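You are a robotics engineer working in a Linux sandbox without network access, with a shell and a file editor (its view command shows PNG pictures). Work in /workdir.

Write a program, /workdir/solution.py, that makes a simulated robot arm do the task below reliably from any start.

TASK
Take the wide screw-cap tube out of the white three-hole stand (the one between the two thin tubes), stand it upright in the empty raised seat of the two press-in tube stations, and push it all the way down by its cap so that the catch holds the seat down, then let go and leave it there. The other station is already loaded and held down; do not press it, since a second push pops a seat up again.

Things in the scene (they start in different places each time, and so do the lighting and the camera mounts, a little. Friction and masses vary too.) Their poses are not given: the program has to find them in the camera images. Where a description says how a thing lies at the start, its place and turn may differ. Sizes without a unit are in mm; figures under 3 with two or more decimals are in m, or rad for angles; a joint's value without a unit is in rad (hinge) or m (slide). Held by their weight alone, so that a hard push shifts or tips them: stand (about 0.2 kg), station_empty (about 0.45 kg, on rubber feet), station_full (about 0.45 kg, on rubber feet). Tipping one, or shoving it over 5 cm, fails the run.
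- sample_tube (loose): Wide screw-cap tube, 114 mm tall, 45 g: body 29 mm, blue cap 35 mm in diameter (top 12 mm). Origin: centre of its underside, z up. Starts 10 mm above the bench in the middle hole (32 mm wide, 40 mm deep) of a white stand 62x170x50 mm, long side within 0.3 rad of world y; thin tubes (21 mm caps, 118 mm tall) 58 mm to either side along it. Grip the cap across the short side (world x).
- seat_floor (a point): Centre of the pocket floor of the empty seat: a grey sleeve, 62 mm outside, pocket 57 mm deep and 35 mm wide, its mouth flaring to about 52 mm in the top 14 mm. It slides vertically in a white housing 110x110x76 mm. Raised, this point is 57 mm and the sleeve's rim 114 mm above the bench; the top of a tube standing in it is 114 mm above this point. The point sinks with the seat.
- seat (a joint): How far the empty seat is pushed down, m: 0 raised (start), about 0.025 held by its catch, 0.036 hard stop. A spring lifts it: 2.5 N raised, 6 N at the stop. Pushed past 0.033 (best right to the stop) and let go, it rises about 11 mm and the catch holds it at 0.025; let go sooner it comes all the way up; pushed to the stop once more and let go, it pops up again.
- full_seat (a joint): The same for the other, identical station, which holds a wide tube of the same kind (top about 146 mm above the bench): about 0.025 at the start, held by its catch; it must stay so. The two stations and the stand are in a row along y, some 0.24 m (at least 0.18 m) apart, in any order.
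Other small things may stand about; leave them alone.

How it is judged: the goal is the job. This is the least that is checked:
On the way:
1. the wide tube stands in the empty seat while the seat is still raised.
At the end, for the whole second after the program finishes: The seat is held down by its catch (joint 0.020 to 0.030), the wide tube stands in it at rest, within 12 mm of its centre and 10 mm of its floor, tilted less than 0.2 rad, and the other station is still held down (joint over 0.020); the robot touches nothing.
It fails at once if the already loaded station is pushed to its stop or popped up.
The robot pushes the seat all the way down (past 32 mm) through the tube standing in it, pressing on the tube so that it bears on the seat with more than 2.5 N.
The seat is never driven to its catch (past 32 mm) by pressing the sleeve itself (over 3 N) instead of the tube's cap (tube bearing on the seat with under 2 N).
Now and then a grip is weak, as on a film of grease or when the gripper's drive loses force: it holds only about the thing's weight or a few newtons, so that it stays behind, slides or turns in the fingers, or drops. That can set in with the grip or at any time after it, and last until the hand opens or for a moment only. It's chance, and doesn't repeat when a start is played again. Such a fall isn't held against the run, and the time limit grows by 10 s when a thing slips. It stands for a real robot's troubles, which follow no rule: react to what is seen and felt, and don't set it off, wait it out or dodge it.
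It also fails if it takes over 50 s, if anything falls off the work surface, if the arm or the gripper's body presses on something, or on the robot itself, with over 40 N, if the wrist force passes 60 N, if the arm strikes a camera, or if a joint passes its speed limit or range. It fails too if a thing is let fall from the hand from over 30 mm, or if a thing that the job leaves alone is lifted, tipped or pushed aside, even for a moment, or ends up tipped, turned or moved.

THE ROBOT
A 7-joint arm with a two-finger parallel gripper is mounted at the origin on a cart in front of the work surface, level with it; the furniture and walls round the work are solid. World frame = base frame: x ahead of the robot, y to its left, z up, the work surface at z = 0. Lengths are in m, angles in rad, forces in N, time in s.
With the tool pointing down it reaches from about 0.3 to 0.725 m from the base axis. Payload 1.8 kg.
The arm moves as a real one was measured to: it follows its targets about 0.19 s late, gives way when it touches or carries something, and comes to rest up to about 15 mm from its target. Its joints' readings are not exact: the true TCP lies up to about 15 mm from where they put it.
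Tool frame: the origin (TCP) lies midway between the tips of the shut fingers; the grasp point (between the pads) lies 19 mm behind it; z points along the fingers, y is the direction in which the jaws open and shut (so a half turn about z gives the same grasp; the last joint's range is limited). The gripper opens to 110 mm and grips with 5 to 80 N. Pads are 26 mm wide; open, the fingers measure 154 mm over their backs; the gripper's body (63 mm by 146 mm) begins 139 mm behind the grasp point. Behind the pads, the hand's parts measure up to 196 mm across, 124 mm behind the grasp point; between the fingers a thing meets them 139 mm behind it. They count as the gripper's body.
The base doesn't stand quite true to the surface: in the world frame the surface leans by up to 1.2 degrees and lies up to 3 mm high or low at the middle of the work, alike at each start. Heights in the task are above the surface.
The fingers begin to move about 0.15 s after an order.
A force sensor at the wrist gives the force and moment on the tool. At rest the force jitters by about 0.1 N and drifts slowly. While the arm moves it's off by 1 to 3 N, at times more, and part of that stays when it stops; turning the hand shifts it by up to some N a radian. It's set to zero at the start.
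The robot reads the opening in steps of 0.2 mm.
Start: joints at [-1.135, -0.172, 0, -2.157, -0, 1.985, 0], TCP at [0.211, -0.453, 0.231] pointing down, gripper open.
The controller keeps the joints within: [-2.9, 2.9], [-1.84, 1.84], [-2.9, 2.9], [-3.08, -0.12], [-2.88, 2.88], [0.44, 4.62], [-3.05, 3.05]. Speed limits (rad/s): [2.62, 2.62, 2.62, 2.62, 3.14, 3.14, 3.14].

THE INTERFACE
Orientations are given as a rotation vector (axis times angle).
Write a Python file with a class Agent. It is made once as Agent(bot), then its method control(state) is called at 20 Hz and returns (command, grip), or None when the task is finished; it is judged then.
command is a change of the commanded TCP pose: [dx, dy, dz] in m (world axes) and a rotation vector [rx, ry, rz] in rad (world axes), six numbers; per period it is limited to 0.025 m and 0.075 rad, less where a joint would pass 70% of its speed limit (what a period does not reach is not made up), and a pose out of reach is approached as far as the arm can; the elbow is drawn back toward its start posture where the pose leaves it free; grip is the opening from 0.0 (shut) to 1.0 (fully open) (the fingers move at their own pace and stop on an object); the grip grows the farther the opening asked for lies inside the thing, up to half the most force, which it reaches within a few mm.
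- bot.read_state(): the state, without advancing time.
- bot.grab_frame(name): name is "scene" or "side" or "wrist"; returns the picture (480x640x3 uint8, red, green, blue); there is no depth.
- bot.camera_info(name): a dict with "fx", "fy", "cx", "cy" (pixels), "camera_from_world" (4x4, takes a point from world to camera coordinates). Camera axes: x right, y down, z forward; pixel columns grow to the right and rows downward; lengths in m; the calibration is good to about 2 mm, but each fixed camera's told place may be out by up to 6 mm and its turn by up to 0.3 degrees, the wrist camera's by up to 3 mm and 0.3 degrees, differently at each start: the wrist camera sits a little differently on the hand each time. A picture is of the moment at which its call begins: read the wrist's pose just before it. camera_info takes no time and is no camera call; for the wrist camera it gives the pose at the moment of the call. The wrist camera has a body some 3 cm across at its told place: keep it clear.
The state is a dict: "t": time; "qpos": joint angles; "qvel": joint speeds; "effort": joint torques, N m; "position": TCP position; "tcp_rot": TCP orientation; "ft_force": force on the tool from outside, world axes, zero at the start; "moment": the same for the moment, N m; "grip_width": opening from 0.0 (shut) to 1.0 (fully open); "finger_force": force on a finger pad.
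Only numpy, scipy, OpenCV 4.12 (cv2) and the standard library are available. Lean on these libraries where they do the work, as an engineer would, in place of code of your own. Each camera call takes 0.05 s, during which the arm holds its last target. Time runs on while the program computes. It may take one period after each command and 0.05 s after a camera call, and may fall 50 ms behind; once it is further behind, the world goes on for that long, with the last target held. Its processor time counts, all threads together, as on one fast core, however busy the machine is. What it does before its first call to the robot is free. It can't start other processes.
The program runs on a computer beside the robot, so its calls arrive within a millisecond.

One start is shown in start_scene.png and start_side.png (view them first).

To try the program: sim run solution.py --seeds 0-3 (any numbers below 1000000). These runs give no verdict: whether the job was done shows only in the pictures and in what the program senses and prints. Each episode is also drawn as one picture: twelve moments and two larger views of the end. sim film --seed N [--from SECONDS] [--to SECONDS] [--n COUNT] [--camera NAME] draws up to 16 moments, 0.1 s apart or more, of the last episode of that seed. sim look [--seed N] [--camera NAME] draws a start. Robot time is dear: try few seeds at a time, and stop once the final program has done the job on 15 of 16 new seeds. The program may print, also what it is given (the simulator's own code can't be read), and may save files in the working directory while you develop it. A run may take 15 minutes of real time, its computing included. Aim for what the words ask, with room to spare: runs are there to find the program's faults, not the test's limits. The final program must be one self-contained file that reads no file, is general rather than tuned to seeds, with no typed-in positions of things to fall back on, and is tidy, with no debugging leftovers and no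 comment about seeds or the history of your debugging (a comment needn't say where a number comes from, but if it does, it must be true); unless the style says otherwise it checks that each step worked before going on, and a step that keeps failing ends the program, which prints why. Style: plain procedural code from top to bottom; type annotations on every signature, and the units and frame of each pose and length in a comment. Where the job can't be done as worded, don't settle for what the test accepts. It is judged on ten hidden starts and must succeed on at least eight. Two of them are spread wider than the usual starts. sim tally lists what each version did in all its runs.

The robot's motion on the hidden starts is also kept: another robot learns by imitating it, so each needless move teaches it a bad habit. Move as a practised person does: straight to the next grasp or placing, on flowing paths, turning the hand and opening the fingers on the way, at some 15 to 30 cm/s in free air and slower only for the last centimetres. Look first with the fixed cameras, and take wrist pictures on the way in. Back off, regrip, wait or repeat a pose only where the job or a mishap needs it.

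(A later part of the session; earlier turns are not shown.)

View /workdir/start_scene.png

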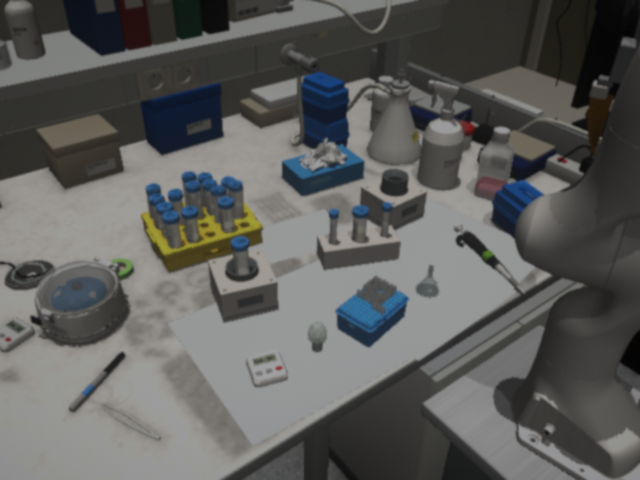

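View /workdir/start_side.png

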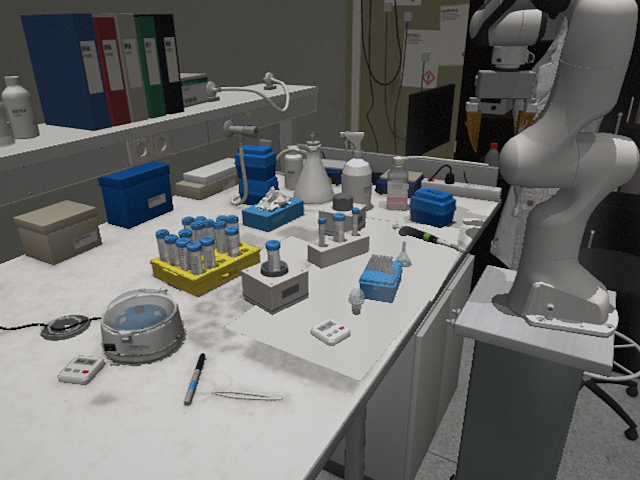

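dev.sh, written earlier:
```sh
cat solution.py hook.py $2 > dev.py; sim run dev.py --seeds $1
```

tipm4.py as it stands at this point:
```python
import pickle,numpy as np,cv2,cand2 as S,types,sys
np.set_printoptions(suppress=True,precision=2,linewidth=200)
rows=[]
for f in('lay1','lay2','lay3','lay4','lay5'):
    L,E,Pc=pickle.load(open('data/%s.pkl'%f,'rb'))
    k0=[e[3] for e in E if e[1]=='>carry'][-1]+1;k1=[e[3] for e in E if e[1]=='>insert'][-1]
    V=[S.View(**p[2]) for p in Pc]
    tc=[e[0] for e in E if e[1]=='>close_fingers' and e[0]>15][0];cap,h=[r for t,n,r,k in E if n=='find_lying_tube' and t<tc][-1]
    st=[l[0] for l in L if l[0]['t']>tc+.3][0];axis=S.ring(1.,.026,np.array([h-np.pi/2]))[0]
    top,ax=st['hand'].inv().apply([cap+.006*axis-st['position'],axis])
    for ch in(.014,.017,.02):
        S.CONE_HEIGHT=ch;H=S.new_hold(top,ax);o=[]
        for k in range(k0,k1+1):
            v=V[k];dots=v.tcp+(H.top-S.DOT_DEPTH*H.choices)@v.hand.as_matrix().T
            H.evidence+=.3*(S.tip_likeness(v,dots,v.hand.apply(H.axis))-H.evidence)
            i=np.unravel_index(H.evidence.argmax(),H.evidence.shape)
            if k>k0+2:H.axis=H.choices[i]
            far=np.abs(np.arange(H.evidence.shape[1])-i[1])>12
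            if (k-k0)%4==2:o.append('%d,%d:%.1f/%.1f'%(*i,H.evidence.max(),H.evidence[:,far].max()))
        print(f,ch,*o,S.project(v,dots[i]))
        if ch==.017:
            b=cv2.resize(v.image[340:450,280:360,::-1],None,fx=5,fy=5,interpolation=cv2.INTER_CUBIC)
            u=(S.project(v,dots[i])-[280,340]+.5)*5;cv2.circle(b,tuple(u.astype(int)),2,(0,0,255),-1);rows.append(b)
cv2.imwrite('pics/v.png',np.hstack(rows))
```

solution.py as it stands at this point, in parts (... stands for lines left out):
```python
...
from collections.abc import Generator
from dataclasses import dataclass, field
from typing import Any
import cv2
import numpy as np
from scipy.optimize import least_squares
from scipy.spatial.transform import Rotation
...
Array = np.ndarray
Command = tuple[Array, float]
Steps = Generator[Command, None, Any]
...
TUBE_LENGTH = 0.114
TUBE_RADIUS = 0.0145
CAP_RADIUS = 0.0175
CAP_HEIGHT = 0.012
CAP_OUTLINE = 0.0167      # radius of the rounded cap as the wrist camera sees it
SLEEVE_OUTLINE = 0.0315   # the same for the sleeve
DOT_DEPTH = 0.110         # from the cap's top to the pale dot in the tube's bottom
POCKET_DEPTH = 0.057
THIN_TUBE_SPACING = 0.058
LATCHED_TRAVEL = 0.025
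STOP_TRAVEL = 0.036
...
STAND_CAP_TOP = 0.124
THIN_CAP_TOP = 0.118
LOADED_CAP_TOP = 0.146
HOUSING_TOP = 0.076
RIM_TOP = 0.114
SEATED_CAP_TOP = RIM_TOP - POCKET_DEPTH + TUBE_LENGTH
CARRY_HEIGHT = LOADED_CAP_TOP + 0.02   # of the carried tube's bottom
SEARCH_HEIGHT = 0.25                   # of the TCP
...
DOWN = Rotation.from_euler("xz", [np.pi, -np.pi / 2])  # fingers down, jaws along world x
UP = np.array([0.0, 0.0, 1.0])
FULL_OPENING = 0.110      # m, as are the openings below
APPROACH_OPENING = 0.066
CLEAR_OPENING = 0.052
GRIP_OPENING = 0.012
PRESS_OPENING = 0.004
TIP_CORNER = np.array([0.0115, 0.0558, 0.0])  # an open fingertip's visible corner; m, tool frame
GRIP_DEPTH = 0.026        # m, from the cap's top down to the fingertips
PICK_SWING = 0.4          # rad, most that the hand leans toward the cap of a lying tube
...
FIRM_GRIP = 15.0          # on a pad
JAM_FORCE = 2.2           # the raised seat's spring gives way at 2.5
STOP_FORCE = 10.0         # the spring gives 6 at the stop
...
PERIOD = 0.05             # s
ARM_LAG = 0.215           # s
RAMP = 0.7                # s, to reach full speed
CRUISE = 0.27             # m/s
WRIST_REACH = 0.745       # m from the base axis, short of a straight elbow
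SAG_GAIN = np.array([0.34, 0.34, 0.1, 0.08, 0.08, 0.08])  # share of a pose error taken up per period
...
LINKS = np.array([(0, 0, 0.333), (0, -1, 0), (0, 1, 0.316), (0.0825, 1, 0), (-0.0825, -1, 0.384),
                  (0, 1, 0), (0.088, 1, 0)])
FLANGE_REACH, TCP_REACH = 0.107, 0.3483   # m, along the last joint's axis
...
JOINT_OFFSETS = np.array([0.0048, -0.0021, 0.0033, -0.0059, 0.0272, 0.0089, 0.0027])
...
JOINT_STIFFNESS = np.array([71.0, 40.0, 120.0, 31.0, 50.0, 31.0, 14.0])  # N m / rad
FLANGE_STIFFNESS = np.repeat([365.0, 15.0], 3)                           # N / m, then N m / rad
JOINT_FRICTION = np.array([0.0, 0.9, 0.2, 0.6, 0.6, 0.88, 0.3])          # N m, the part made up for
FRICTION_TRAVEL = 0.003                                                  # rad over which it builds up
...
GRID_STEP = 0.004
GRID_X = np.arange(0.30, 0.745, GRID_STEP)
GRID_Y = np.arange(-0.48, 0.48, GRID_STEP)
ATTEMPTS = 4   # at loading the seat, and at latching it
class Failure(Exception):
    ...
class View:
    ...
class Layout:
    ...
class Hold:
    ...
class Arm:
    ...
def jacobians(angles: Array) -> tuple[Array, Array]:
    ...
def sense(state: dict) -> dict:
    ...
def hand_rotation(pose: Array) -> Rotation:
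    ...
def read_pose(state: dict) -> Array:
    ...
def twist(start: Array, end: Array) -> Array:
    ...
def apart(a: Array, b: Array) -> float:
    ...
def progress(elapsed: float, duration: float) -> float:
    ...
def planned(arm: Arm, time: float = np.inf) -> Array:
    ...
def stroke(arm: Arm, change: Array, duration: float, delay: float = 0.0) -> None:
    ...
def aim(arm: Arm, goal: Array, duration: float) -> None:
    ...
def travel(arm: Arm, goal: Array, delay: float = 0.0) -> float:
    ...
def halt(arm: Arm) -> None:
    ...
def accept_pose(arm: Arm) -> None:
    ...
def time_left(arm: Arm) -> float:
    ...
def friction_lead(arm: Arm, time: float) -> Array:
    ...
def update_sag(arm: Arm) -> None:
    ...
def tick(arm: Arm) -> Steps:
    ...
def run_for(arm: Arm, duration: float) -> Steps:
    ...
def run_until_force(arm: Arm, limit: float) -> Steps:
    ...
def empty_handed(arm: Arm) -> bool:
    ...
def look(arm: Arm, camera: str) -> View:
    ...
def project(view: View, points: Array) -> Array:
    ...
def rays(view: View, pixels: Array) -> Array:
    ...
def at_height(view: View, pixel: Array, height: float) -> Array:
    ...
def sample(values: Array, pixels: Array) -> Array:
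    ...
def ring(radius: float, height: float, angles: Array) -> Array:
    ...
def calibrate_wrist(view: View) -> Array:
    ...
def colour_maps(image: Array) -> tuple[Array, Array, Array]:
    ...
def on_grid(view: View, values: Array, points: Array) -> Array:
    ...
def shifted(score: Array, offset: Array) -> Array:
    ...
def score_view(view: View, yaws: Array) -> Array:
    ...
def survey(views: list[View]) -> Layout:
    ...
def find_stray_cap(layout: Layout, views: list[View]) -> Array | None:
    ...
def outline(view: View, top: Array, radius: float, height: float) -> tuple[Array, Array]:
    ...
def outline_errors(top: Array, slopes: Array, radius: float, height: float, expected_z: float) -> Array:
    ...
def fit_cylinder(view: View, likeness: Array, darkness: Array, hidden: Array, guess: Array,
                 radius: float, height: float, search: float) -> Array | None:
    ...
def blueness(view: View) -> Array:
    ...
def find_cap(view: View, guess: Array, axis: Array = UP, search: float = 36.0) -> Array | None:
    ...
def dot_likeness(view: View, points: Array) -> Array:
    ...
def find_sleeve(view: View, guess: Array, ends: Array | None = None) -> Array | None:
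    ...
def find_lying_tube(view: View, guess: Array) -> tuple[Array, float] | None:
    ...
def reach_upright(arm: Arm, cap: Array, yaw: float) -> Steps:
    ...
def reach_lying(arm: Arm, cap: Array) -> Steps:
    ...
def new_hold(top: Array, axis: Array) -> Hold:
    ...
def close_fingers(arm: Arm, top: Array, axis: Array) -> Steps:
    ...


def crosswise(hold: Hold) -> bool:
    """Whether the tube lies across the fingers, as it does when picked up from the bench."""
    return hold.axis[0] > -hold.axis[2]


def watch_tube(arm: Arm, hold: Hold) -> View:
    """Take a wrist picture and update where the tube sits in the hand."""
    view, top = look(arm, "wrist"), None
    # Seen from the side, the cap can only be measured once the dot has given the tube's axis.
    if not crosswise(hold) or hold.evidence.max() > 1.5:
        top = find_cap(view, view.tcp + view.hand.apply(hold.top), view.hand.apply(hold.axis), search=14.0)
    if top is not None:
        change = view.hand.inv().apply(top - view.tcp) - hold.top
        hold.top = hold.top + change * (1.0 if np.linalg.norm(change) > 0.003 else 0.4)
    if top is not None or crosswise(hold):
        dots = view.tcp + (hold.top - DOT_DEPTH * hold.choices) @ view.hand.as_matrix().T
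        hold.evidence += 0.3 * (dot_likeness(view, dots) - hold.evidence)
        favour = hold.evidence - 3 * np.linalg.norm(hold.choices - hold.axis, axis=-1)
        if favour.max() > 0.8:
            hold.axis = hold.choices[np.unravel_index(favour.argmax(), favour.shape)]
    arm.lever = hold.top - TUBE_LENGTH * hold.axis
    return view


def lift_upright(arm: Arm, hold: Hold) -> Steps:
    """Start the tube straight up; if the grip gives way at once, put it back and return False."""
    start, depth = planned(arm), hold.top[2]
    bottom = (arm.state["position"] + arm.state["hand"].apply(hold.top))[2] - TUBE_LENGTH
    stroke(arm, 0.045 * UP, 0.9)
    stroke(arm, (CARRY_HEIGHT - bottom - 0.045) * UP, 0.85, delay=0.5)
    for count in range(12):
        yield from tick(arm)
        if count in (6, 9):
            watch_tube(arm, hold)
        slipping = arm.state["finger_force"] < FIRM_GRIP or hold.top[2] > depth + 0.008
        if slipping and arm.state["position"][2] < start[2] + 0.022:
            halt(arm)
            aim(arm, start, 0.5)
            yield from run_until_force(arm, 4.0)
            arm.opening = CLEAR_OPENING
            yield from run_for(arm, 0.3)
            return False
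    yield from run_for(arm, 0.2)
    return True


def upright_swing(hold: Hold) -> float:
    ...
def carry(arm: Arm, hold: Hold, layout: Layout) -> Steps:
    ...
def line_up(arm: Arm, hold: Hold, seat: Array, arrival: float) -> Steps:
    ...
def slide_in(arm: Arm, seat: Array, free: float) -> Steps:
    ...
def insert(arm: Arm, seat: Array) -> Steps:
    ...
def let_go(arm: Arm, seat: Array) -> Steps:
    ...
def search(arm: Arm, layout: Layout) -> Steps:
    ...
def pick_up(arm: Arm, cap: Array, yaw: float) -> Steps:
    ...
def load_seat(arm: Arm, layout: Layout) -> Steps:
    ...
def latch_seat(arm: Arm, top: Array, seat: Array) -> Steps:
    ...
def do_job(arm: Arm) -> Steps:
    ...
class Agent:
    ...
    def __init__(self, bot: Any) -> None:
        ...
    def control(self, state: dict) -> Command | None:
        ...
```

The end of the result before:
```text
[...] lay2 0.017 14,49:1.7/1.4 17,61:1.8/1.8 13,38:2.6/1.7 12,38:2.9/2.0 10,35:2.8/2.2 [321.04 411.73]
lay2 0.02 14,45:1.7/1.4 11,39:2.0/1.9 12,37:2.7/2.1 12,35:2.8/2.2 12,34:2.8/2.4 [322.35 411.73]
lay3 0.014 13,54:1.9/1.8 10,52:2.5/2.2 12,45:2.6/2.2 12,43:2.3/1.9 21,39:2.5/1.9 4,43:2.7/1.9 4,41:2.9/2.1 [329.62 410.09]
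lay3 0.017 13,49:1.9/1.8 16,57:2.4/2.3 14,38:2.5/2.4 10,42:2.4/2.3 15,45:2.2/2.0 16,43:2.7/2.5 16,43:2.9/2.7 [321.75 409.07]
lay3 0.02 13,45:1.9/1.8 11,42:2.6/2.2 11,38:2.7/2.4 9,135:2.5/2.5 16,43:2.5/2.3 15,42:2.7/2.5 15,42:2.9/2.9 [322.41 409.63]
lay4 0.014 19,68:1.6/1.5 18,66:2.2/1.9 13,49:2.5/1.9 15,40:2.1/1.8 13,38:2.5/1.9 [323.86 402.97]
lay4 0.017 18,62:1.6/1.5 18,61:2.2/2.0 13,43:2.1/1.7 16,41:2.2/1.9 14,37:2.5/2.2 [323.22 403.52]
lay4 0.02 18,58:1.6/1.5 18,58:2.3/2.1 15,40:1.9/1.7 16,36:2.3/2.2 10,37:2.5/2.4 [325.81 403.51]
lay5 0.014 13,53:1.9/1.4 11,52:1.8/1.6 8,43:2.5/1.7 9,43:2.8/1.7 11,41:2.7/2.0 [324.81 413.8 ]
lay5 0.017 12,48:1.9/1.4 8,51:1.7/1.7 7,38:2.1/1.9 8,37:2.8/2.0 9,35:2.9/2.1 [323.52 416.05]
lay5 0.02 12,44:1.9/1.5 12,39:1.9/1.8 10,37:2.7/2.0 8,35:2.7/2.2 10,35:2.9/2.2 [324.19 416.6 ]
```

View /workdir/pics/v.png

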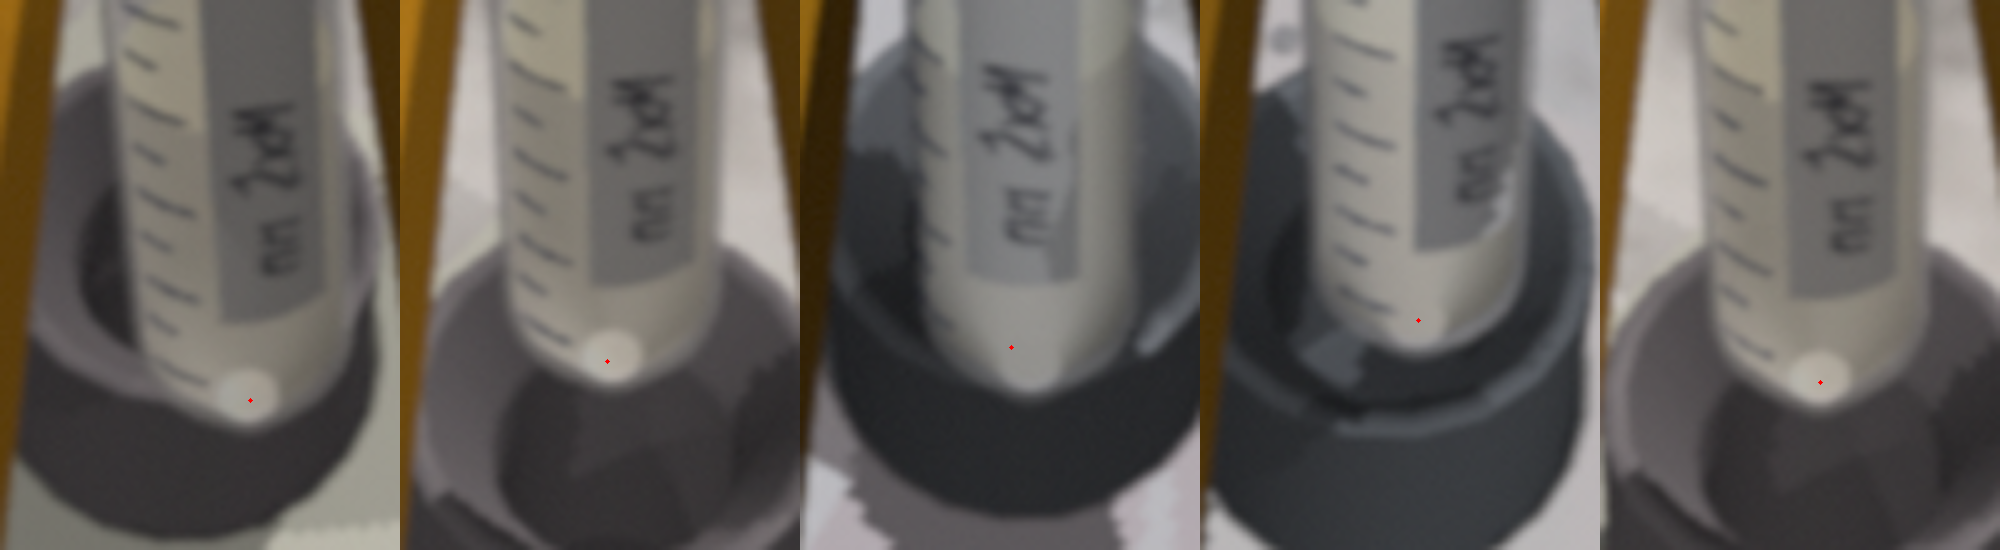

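```bash
cd /workdir && cp cand2.py solution.py && python3 - <<'E'
s=open('solution.py').read()
old=s[s.index('def watch_tube('):s.index('def lift_upright(')]
new='''def dot_choices(view: View, hold: Hold) -> Array:
    """Where the dot in the tube's bottom is for each choice of axis; m, world frame."""
    return view.tcp + (hold.top - DOT_DEPTH * hold.choices) @ view.hand.as_matrix().T


def watch_tube(arm: Arm, hold: Hold) -> View:
    """Take a wrist picture and update where the tube sits in the hand."""
    view = look(arm, "wrist")
    axis = view.hand.apply(hold.axis)
    if crosswise(hold):
        hold.evidence += 0.15 * (tip_likeness(view, dot_choices(view, hold), axis) - hold.evidence)
        hold.axis = hold.choices.reshape(-1, 3)[hold.evidence.argmax()]
    elif (top := find_cap(view, view.tcp + view.hand.apply(hold.top), axis, search=14.0)) is not None:
        change = view.hand.inv().apply(top - view.tcp) - hold.top
        hold.top = hold.top + change * (1.0 if np.linalg.norm(change) > 0.003 else 0.4)
        hold.evidence += 0.3 * (dot_likeness(view, dot_choices(view, hold)) - hold.evidence)
        favour = hold.evidence - 3 * np.linalg.norm(hold.choices - hold.axis, axis=-1)
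        if favour.max() > 0.8:
            hold.axis = hold.choices.reshape(-1, 3)[favour.argmax()]
    arm.lever = hold.top - TUBE_LENGTH * hold.axis
    return view


'''
s=s.replace(old,new).replace("return 20 * np.exp(np.log(np.clip(edges, 0.005, 0.15)).mean(0))","return np.exp(np.log(np.clip(edges, 0.005, 0.25)).mean(0))").replace("CONE_HEIGHT = 0.016","CONE_HEIGHT = 0.017")
s=s.replace('''"""The same for a tube seen from the side, along axis (world frame), by its pointed end's outline."""''','''"""The same for a tube along axis (world frame) seen from the side, by its pointed end's outline."""''')
open('solution.py','w').write(s)
E
sed -i 's/cand2 as S/solution as S/; s/H.evidence+=.3/H.evidence+=.15/; s/for ch in(.014,.017,.02)/for ch in(.017,)/; s/H.evidence.max(),H.evidence\[:,far\].max()/20*H.evidence.max(),20*H.evidence[:,far].max()/' tipm4.py; python3 tipm4.py; rm -f runs/*; sh dev.sh 32,33 sab_lay.py | python3 summ.py | cut -c1-420; sim tally | tail -2
```

```text
lay1 0.017 4,44:1.5/1.1 2,34:1.6/1.3 2,32:3.0/1.4 1,31:3.5/1.8 1,31:3.9/2.2 0,30:3.9/2.5 [329.61 418.98]
lay2 0.017 14,49:1.3/0.9 14,48:1.5/1.5 12,38:2.7/1.6 12,37:3.4/1.9 11,36:3.4/2.1 [322.34 411.17]
lay3 0.017 12,49:1.6/1.2 11,49:2.2/1.7 11,44:2.6/2.4 10,43:2.7/2.5 11,38:2.7/2.4 15,42:3.2/2.7 9,38:3.7/2.9 [326.38 411.83]
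lay4 0.017 19,63:1.0/1.0 18,62:1.7/1.6 14,44:2.2/1.7 16,41:2.5/1.9 14,37:3.0/2.2 [322.58 404.07]
lay5 0.017 12,48:1.4/0.9 8,125:1.6/1.4 9,37:2.5/1.8 9,37:3.5/2.2 9,36:3.7/2.0 [323.51 415.49]
seed 32: ran 43.78 s 0.12 s of it while the program computed
   {wrist_N: 13.44 joint_speed: 0.54}
    lay 2.2738726228428705 0.45
    12.0 s: the tube is not in the hand; looking for it
    42.4 s: the tube stands in the latched seat
    runs/9874999331.pkl t=42.4 [0.2 reach_upright 5.2 close_fingers 5.5 lift_upright 12.0 search 17.6 reach_lying 23.8 ruf 26.0 close_fingers 27.3 carry 30.1 line_up 32.2 insert 32.3 slide_in 33.6 slide_in 35.3 slide_in 37.0 let_go 39.9 latch_seat 40.4 ruf]
      cap [ -2.3   0.2 -30.2] [ -2.4   0.2 -30.0] lever [-102.0   -0.5   27.0] ff 26.5..40.0 miss ['cap', 'sleeve', 'sleeve', 'sleeve', 'sleeve', 'sleeve', 'sleeve', 'sleeve', 'sleeve', 'sleeve', 'sleeve']
      mouth [-0.7 -4.9] [ 2.3 -5.7] Fz -1.4..3.1 end z -78.8 Fend -0.8 caps [ 1.4  0.0 34.9] [-0.6  1.6  9.3]
seed 33: ran 46.88 s 0.12 s of it while the program computed
   {wrist_N: 13.51 joint_speed: 0.7}
    lay 2.4332376863338094 0.45
    10.9 s: the tube is not in the hand; looking for it
    45.5 s: the tube stands in the latched seat
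    runs/9881946487.pkl t=45.5 [0.2 reach_upright 4.0 close_fingers 4.3 lift_upright 10.9 search 16.6 reach_lying 24.1 ruf 26.4 close_fingers 27.6 carry 30.4 line_up 32.2 insert 32.4 slide_in 33.6 slide_in 35.4 slide_in 37.1 slide_in 38.9 let_go 43.0 latch_seat 43.5 ruf]
      cap [ -0.9   0.2 -27.6] [ -0.9   0.1 -27.7] lever [-101.3    0.4   29.8] ff 9.0..40.0 miss ['cap', 'sleeve', 'sleeve', 'sleeve', 'sleeve', 'sleeve', 'sleeve', 'sleeve', 'sleeve', 'sleeve', 'sleeve']
      mouth [-0.3 -0.6] [-0.6  3.5] Fz -2.6..3.7 end z -55.2 Fend -1.1 caps [ 3.3  0.4 58.1] [ 2.9  0.1 33.8]
2 run
version 30, dev.py: 2 runs, on seeds 32-33; peak wrist force 14 N, highest fall 4 mm, largest shift of a thing to be left alone 0 mm
The program as it stands hasn't run.
```

```bash
cd /workdir && python3 - <<'E'
import ast,re
s=open('solution.py').read();t=ast.parse(s)
names=[n.name for n in t.body if isinstance(n,(ast.FunctionDef,ast.ClassDef))]+[x.id for n in t.body if isinstance(n,ast.Assign) for tg in n.targets for x in ast.walk(tg) if isinstance(x,ast.Name)]
print('unused',[n for n in names if len(re.findall(r'\b'+n+r'\b',s))<2])
for n in ast.walk(t):
    if isinstance(n,ast.FunctionDef) and (n.returns is None or any(a.annotation is None and a.arg!='self' for a in n.args.args)): print('untyped',n.name)
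print([(i+1,len(l)) for i,l in enumerate(s.split('\n')) if len(l)>110], len(s.split('\n')))
E
sed -n 66,92p solution.py; md5sum solution.py; sim run solution.py --seeds 200-207 2>&1 | tee final.log | grep -v "printed\|drawn"
```

```text
unused ['Agent']
[] 964
JAM_FORCE = 2.2           # the raised seat's spring gives way at 2.5
STOP_FORCE = 10.0         # the spring gives 6 at the stop

# The arm.
PERIOD = 0.05             # s
ARM_LAG = 0.215           # s
RAMP = 0.7                # s, to reach full speed
CRUISE = 0.27             # m/s
WRIST_REACH = 0.745       # m from the base axis, short of a straight elbow
SAG_GAIN = np.array([0.34, 0.34, 0.1, 0.08, 0.08, 0.08])  # share of a pose error taken up per period
# Each joint's place on the link before it: x (m), quarter turns about x, z (m).
LINKS = np.array([(0, 0, 0.333), (0, -1, 0), (0, 1, 0.316), (0.0825, 1, 0), (-0.0825, -1, 0.384),
                  (0, 1, 0), (0.088, 1, 0)])
FLANGE_REACH, TCP_REACH = 0.107, 0.3483   # m, along the last joint's axis
# True joint angles minus their readings, calibrated from wrist pictures; rad.
JOINT_OFFSETS = np.array([0.0048, -0.0021, 0.0033, -0.0059, 0.0272, 0.0089, 0.0027])
# The arm's give, fitted to its recorded motion: springs at the joints and at the flange.
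JOINT_STIFFNESS = np.array([71.0, 40.0, 120.0, 31.0, 50.0, 31.0, 14.0])  # N m / rad
FLANGE_STIFFNESS = np.repeat([365.0, 15.0], 3)                           # N / m, then N m / rad
JOINT_FRICTION = np.array([0.0, 0.9, 0.2, 0.6, 0.6, 0.88, 0.3])          # N m, the part made up for
FRICTION_TRAVEL = 0.003                                                  # rad over which it builds up

# The search grid on the bench spans the arm's reach; m, world frame.
GRID_STEP = 0.004
GRID_X = np.arange(0.30, 0.745, GRID_STEP)
GRID_Y = np.arange(-0.48, 0.48, GRID_STEP)

ec82d408bacdc85265796ede08a21ff2  solution.py
seed 200: ran (14.21 s, 0.06 s of it while the program computed)
  peaks (forces smoothed over 0.04 s; joint_speed as a share of its limit): {'wrist_N': 15.29, 'joint_speed': 0.22}
    12.9 s: the tube stands in the latched seat
seed 201: ran (14.52 s, 0.07 s of it while the program computed)
  peaks (forces smoothed over 0.04 s; joint_speed as a share of its limit): {'wrist_N': 15.08, 'joint_speed': 0.28}
    13.2 s: the tube stands in the latched seat
seed 202: ran (13.97 s, 0.07 s of it while the program computed)
  peaks (forces smoothed over 0.04 s; joint_speed as a share of its limit): {'wrist_N': 14.84, 'joint_speed': 0.24}
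    12.7 s: the tube stands in the latched seat
seed 203: ran (14.2 s, 0.05 s of it while the program computed)
  peaks (forces smoothed over 0.04 s; joint_speed as a share of its limit): {'wrist_N': 14.38, 'joint_speed': 0.32}
    12.9 s: the tube stands in the latched seat
seed 204: ran (14.15 s)
  peaks (forces smoothed over 0.04 s; joint_speed as a share of its limit): {'wrist_N': 15.3, 'joint_speed': 0.3}
    12.8 s: the tube stands in the latched seat
seed 205: ran (15.77 s, 0.12 s of it while the program computed)
  peaks (forces smoothed over 0.04 s; joint_speed as a share of its limit): {'wrist_N': 15.85, 'joint_speed': 0.28}
    14.5 s: the tube stands in the latched seat
seed 206: ran (14.92 s, 0.07 s of it while the program computed)
  peaks (forces smoothed over 0.04 s; joint_speed as a share of its limit): {'wrist_N': 13.99, 'joint_speed': 0.3}
    13.6 s: the tube stands in the latched seat
seed 207: ran (14.3 s, 0.05 s of it while the program computed)
  peaks (forces smoothed over 0.04 s; joint_speed as a share of its limit): {'wrist_N': 13.62, 'joint_speed': 0.24}
    13.0 s: the tube stands in the latched seat
8 run
```

```bash
cd /workdir && sim run solution.py --seeds 208-215 2>&1 | tee -a final.log | grep -v "printed\|drawn"; sim tally | tail -3; python3 - <<'E'
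import re,cv2,numpy as np
fs=re.findall(r'picture: (\S+)',open('final.log').read());print(len(fs))
for j in range(2):
    T=[]
    for f in fs[8*j:8*j+8]:
        im=cv2.imread(f);h=im.shape[0];w=im[h-450:,:600][130:330,200:400];s=im[h-450:,600:][90:340,170:440]
        t=np.hstack([cv2.resize(w,(375,375)),cv2.resize(s,(585,540),interpolation=cv2.INTER_CUBIC)[100:475]]);cv2.putText(t,f[-7:-4],(5,25),0,.9,(0,0,255),2);T.append(t)
    cv2.imwrite('pics/end%d.png'%j,np.vstack([np.hstack(T[i:i+2]) for i in range(0,8,2)]))
E
```

View /workdir/pics/end0.png

View /workdir/pics/end1.png

```text
seed 208: ran (13.36 s, 0.06 s of it while the program computed)
  peaks (forces smoothed over 0.04 s; joint_speed as a share of its limit): {'wrist_N': 14.67, 'joint_speed': 0.35}
    12.1 s: the tube stands in the latched seat
seed 209: ran (15.86 s, 0.06 s of it while the program computed)
  peaks (forces smoothed over 0.04 s; joint_speed as a share of its limit): {'wrist_N': 15.19, 'joint_speed': 0.27}
    14.6 s: the tube stands in the latched seat
seed 210: ran (14.98 s, 0.08 s of it while the program computed)
  peaks (forces smoothed over 0.04 s; joint_speed as a share of its limit): {'wrist_N': 14.26, 'joint_speed': 0.27}
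    13.7 s: the tube stands in the latched seat
seed 211: ran (15.01 s, 0.11 s of it while the program computed)
  peaks (forces smoothed over 0.04 s; joint_speed as a share of its limit): {'wrist_N': 14.22, 'joint_speed': 0.24}
    13.7 s: the tube stands in the latched seat
seed 212: ran (14.12 s, 0.07 s of it while the program computed)
  peaks (forces smoothed over 0.04 s; joint_speed as a share of its limit): {'wrist_N': 15.85, 'joint_speed': 0.24}
    12.8 s: the tube stands in the latched seat
seed 213: ran (15.48 s, 0.08 s of it while the program computed)
  peaks (forces smoothed over 0.04 s; joint_speed as a share of its limit): {'wrist_N': 14.91, 'joint_speed': 0.3}
    14.2 s: the tube stands in the latched seat
seed 214: ran (13.45 s)
  peaks (forces smoothed over 0.04 s; joint_speed as a share of its limit): {'wrist_N': 15.78, 'joint_speed': 0.3}
    12.2 s: the tube stands in the latched seat
seed 215: ran (14.6 s, 0.05 s of it while the program computed)
  peaks (forces smoothed over 0.04 s; joint_speed as a share of its limit): {'wrist_N': 15.53, 'joint_speed': 0.28}
    13.3 s: the tube stands in the latched seat
8 run
version 29, dev.py: 3 runs, on seeds 25,32-33; peak wrist force 17 N, highest fall 14 mm, largest shift of a thing to be left alone 5 mm
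version 30, dev.py: 2 runs, on seeds 32-33; peak wrist force 14 N, highest fall 4 mm, largest shift of a thing to be left alone 0 mm
version 31, solution.py as it stands: 16 runs, on seeds 200-215; peak wrist force 16 N, highest fall 0 mm, largest shift of a thing to be left alone 0 mm
16
```

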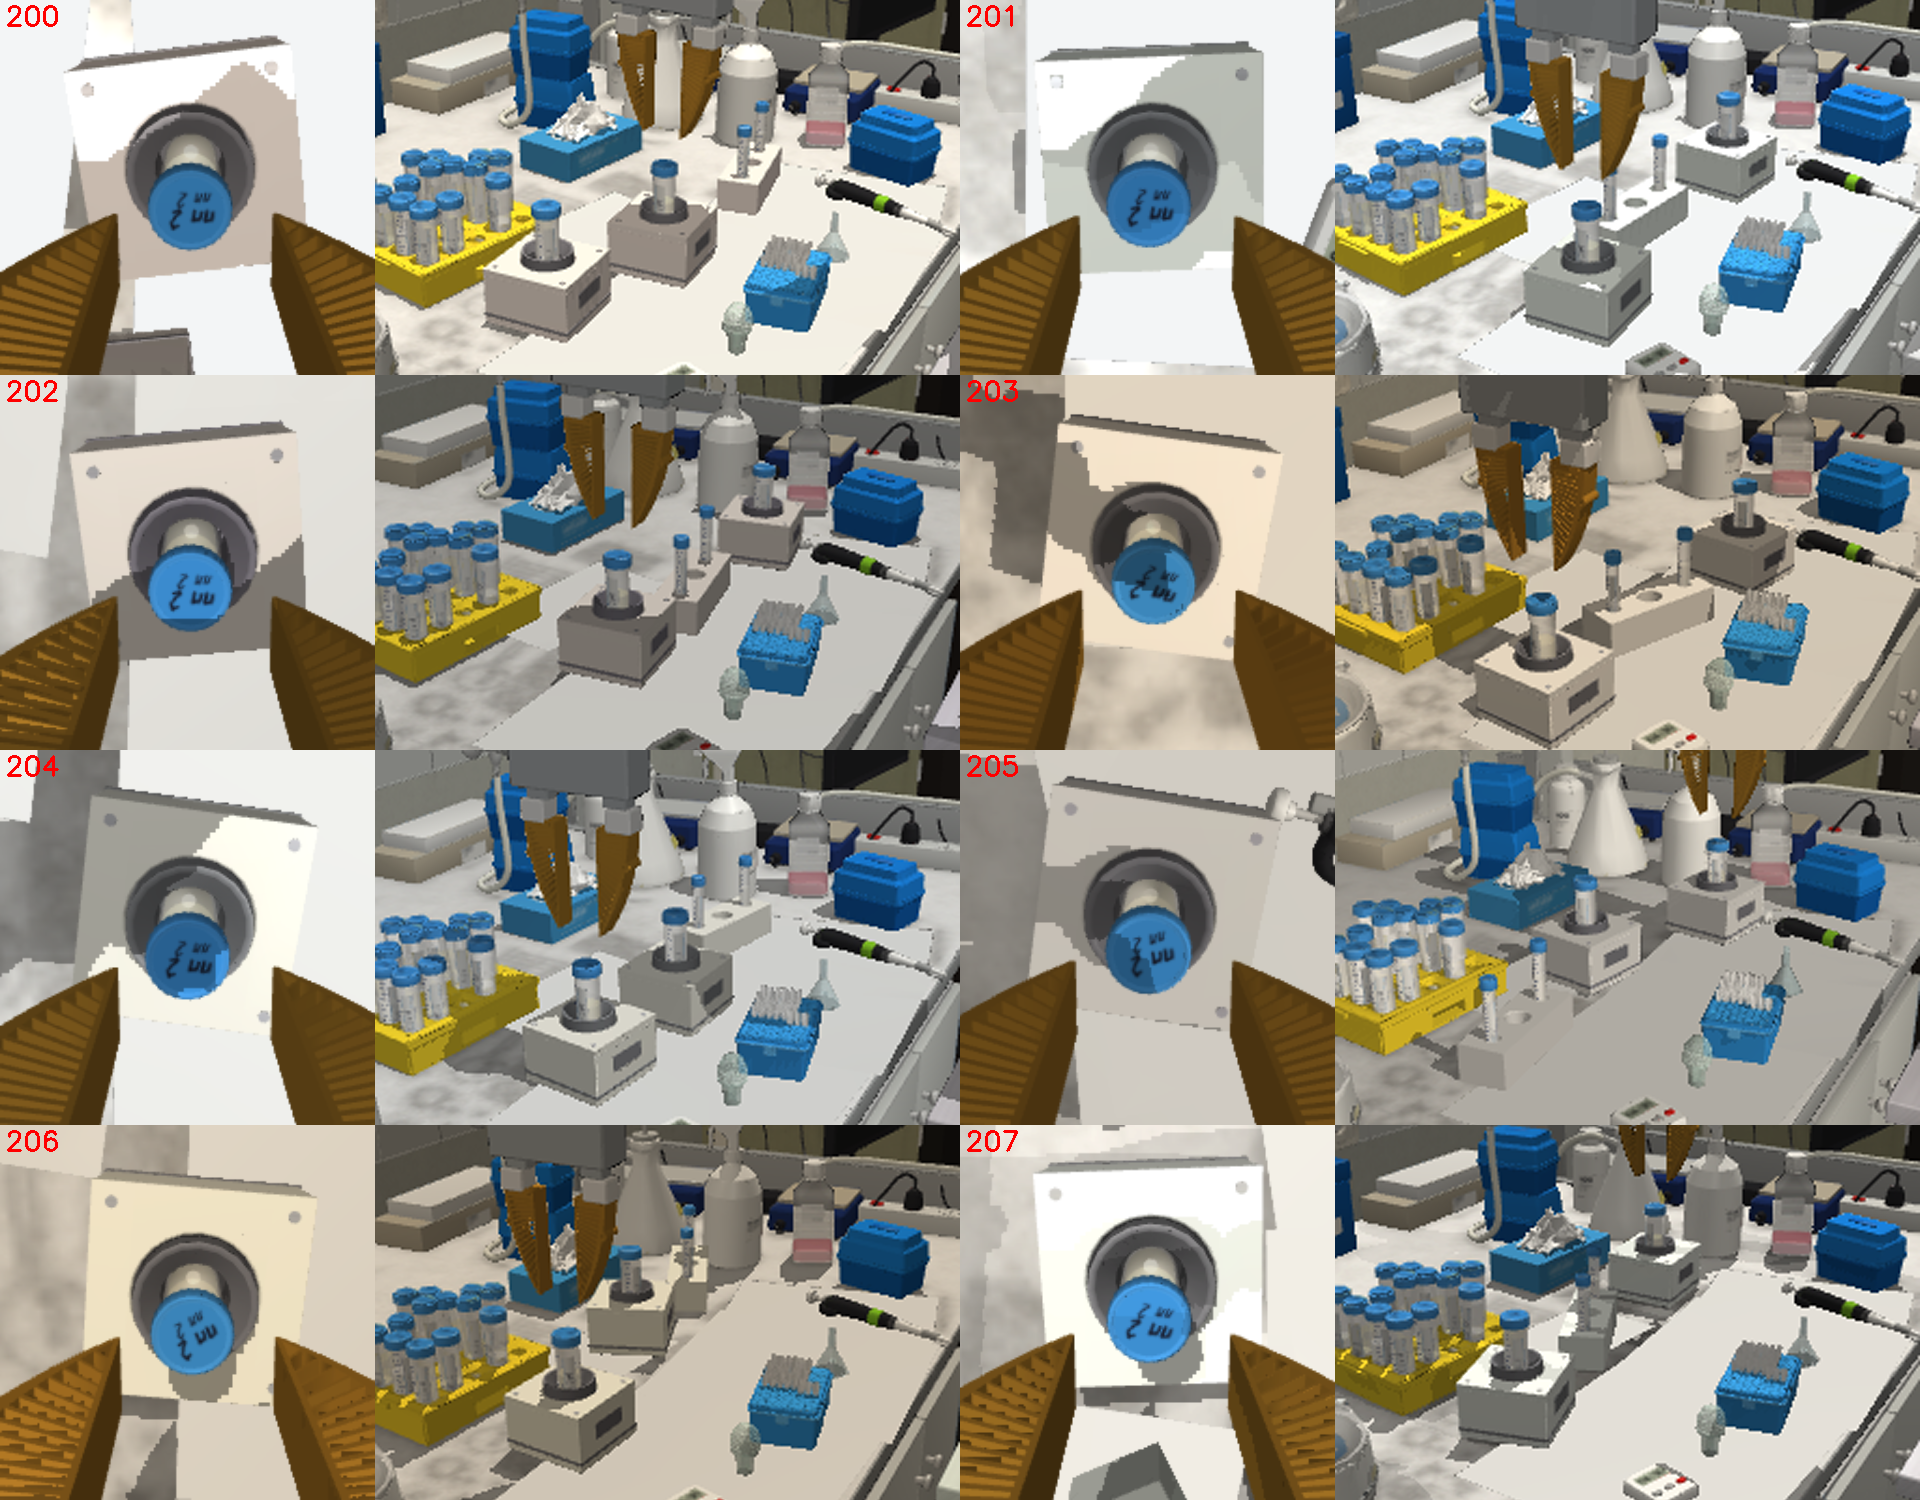

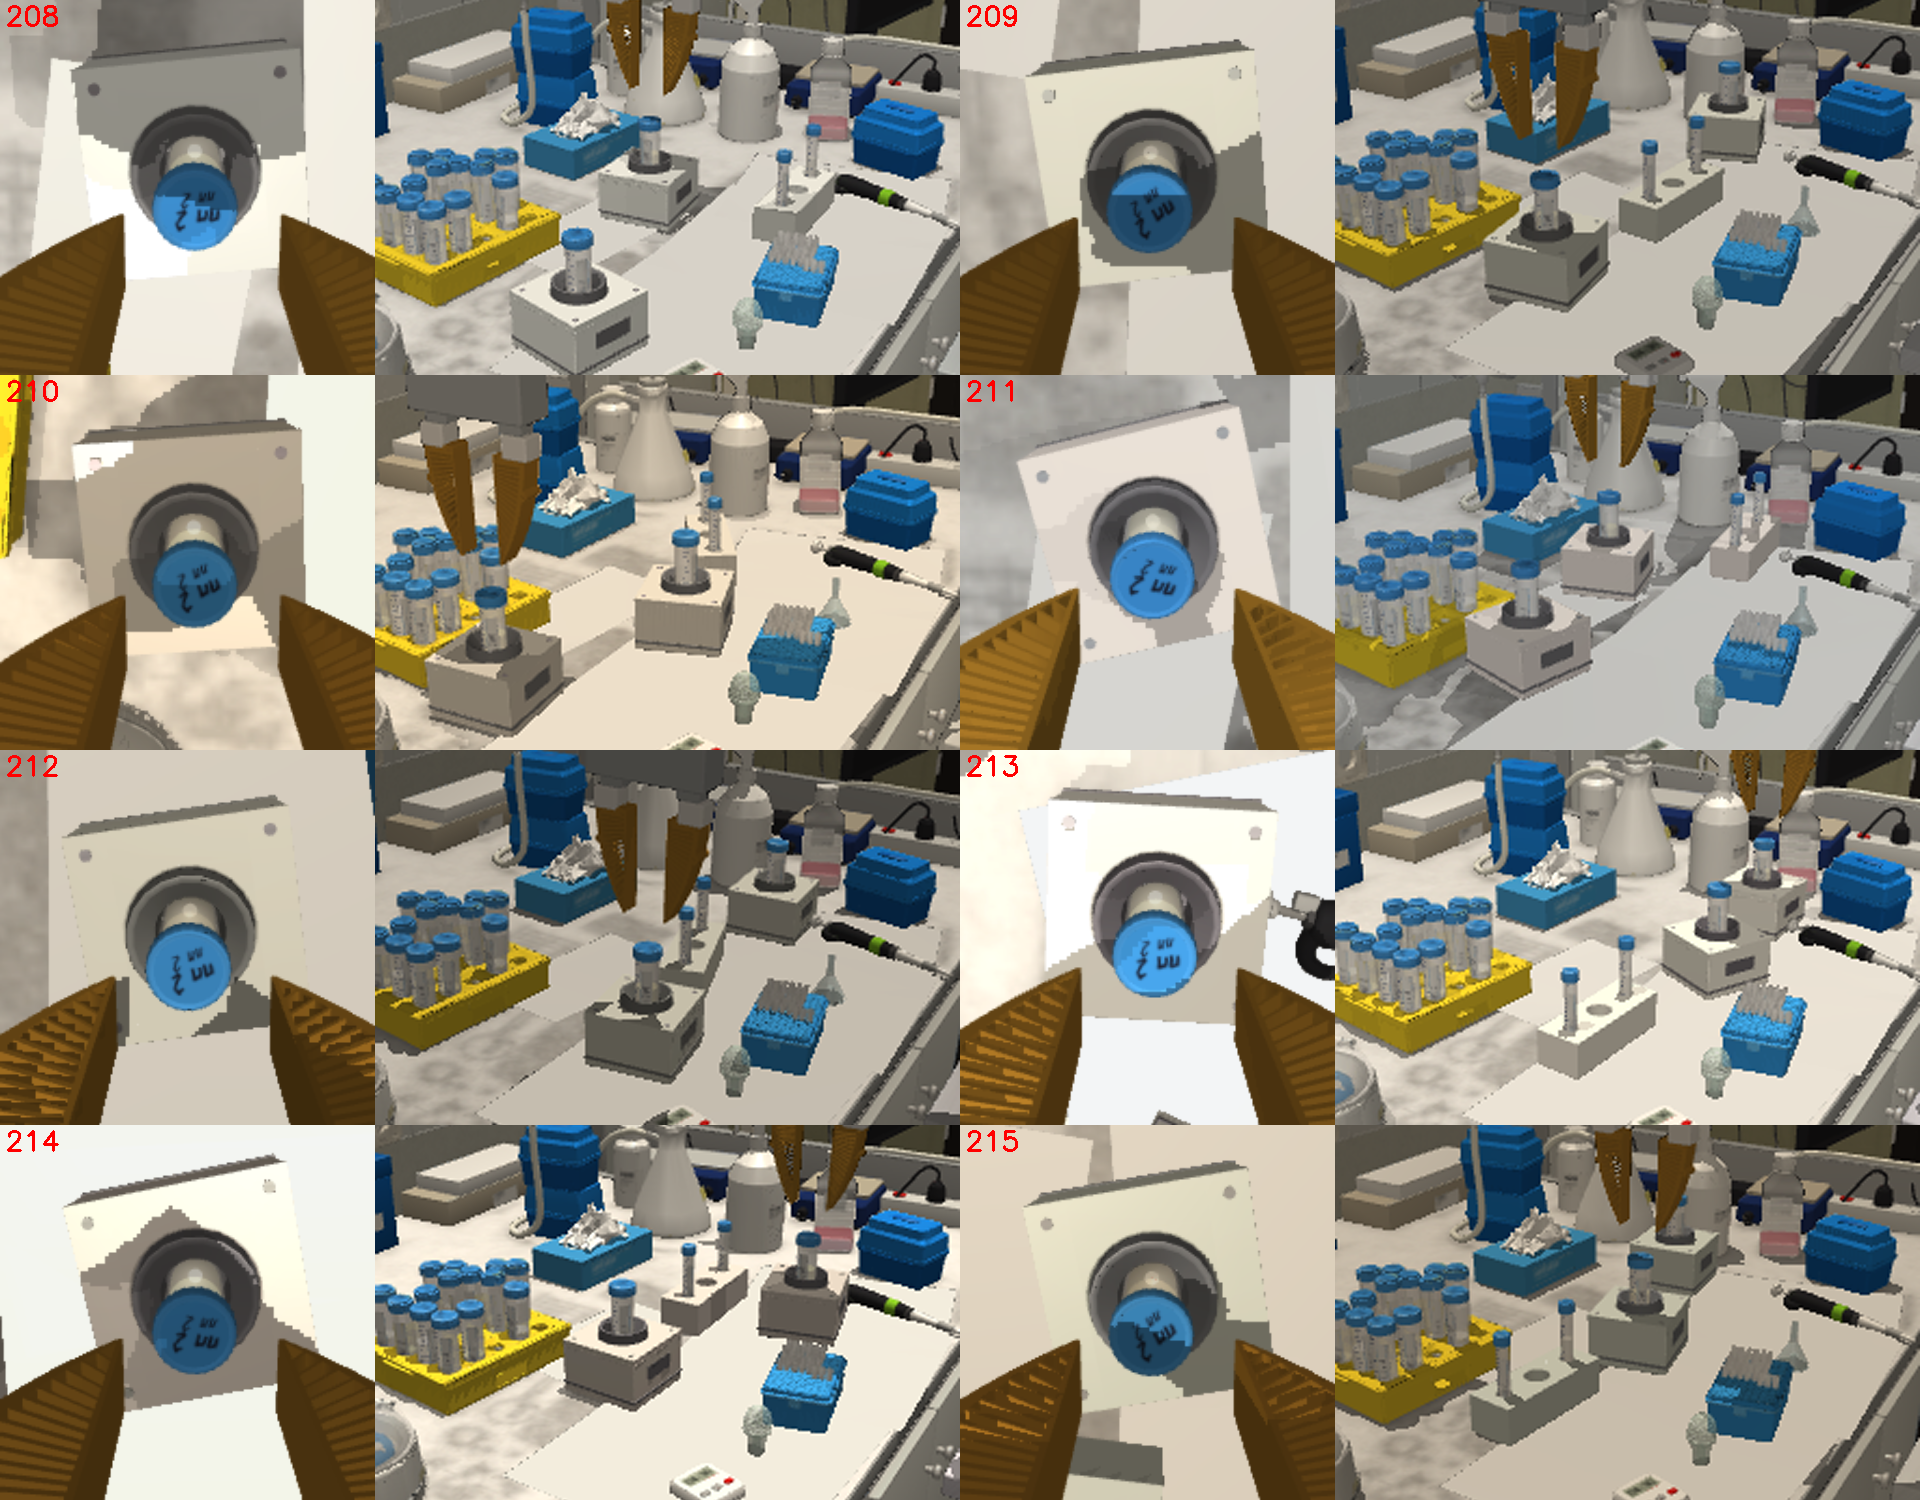

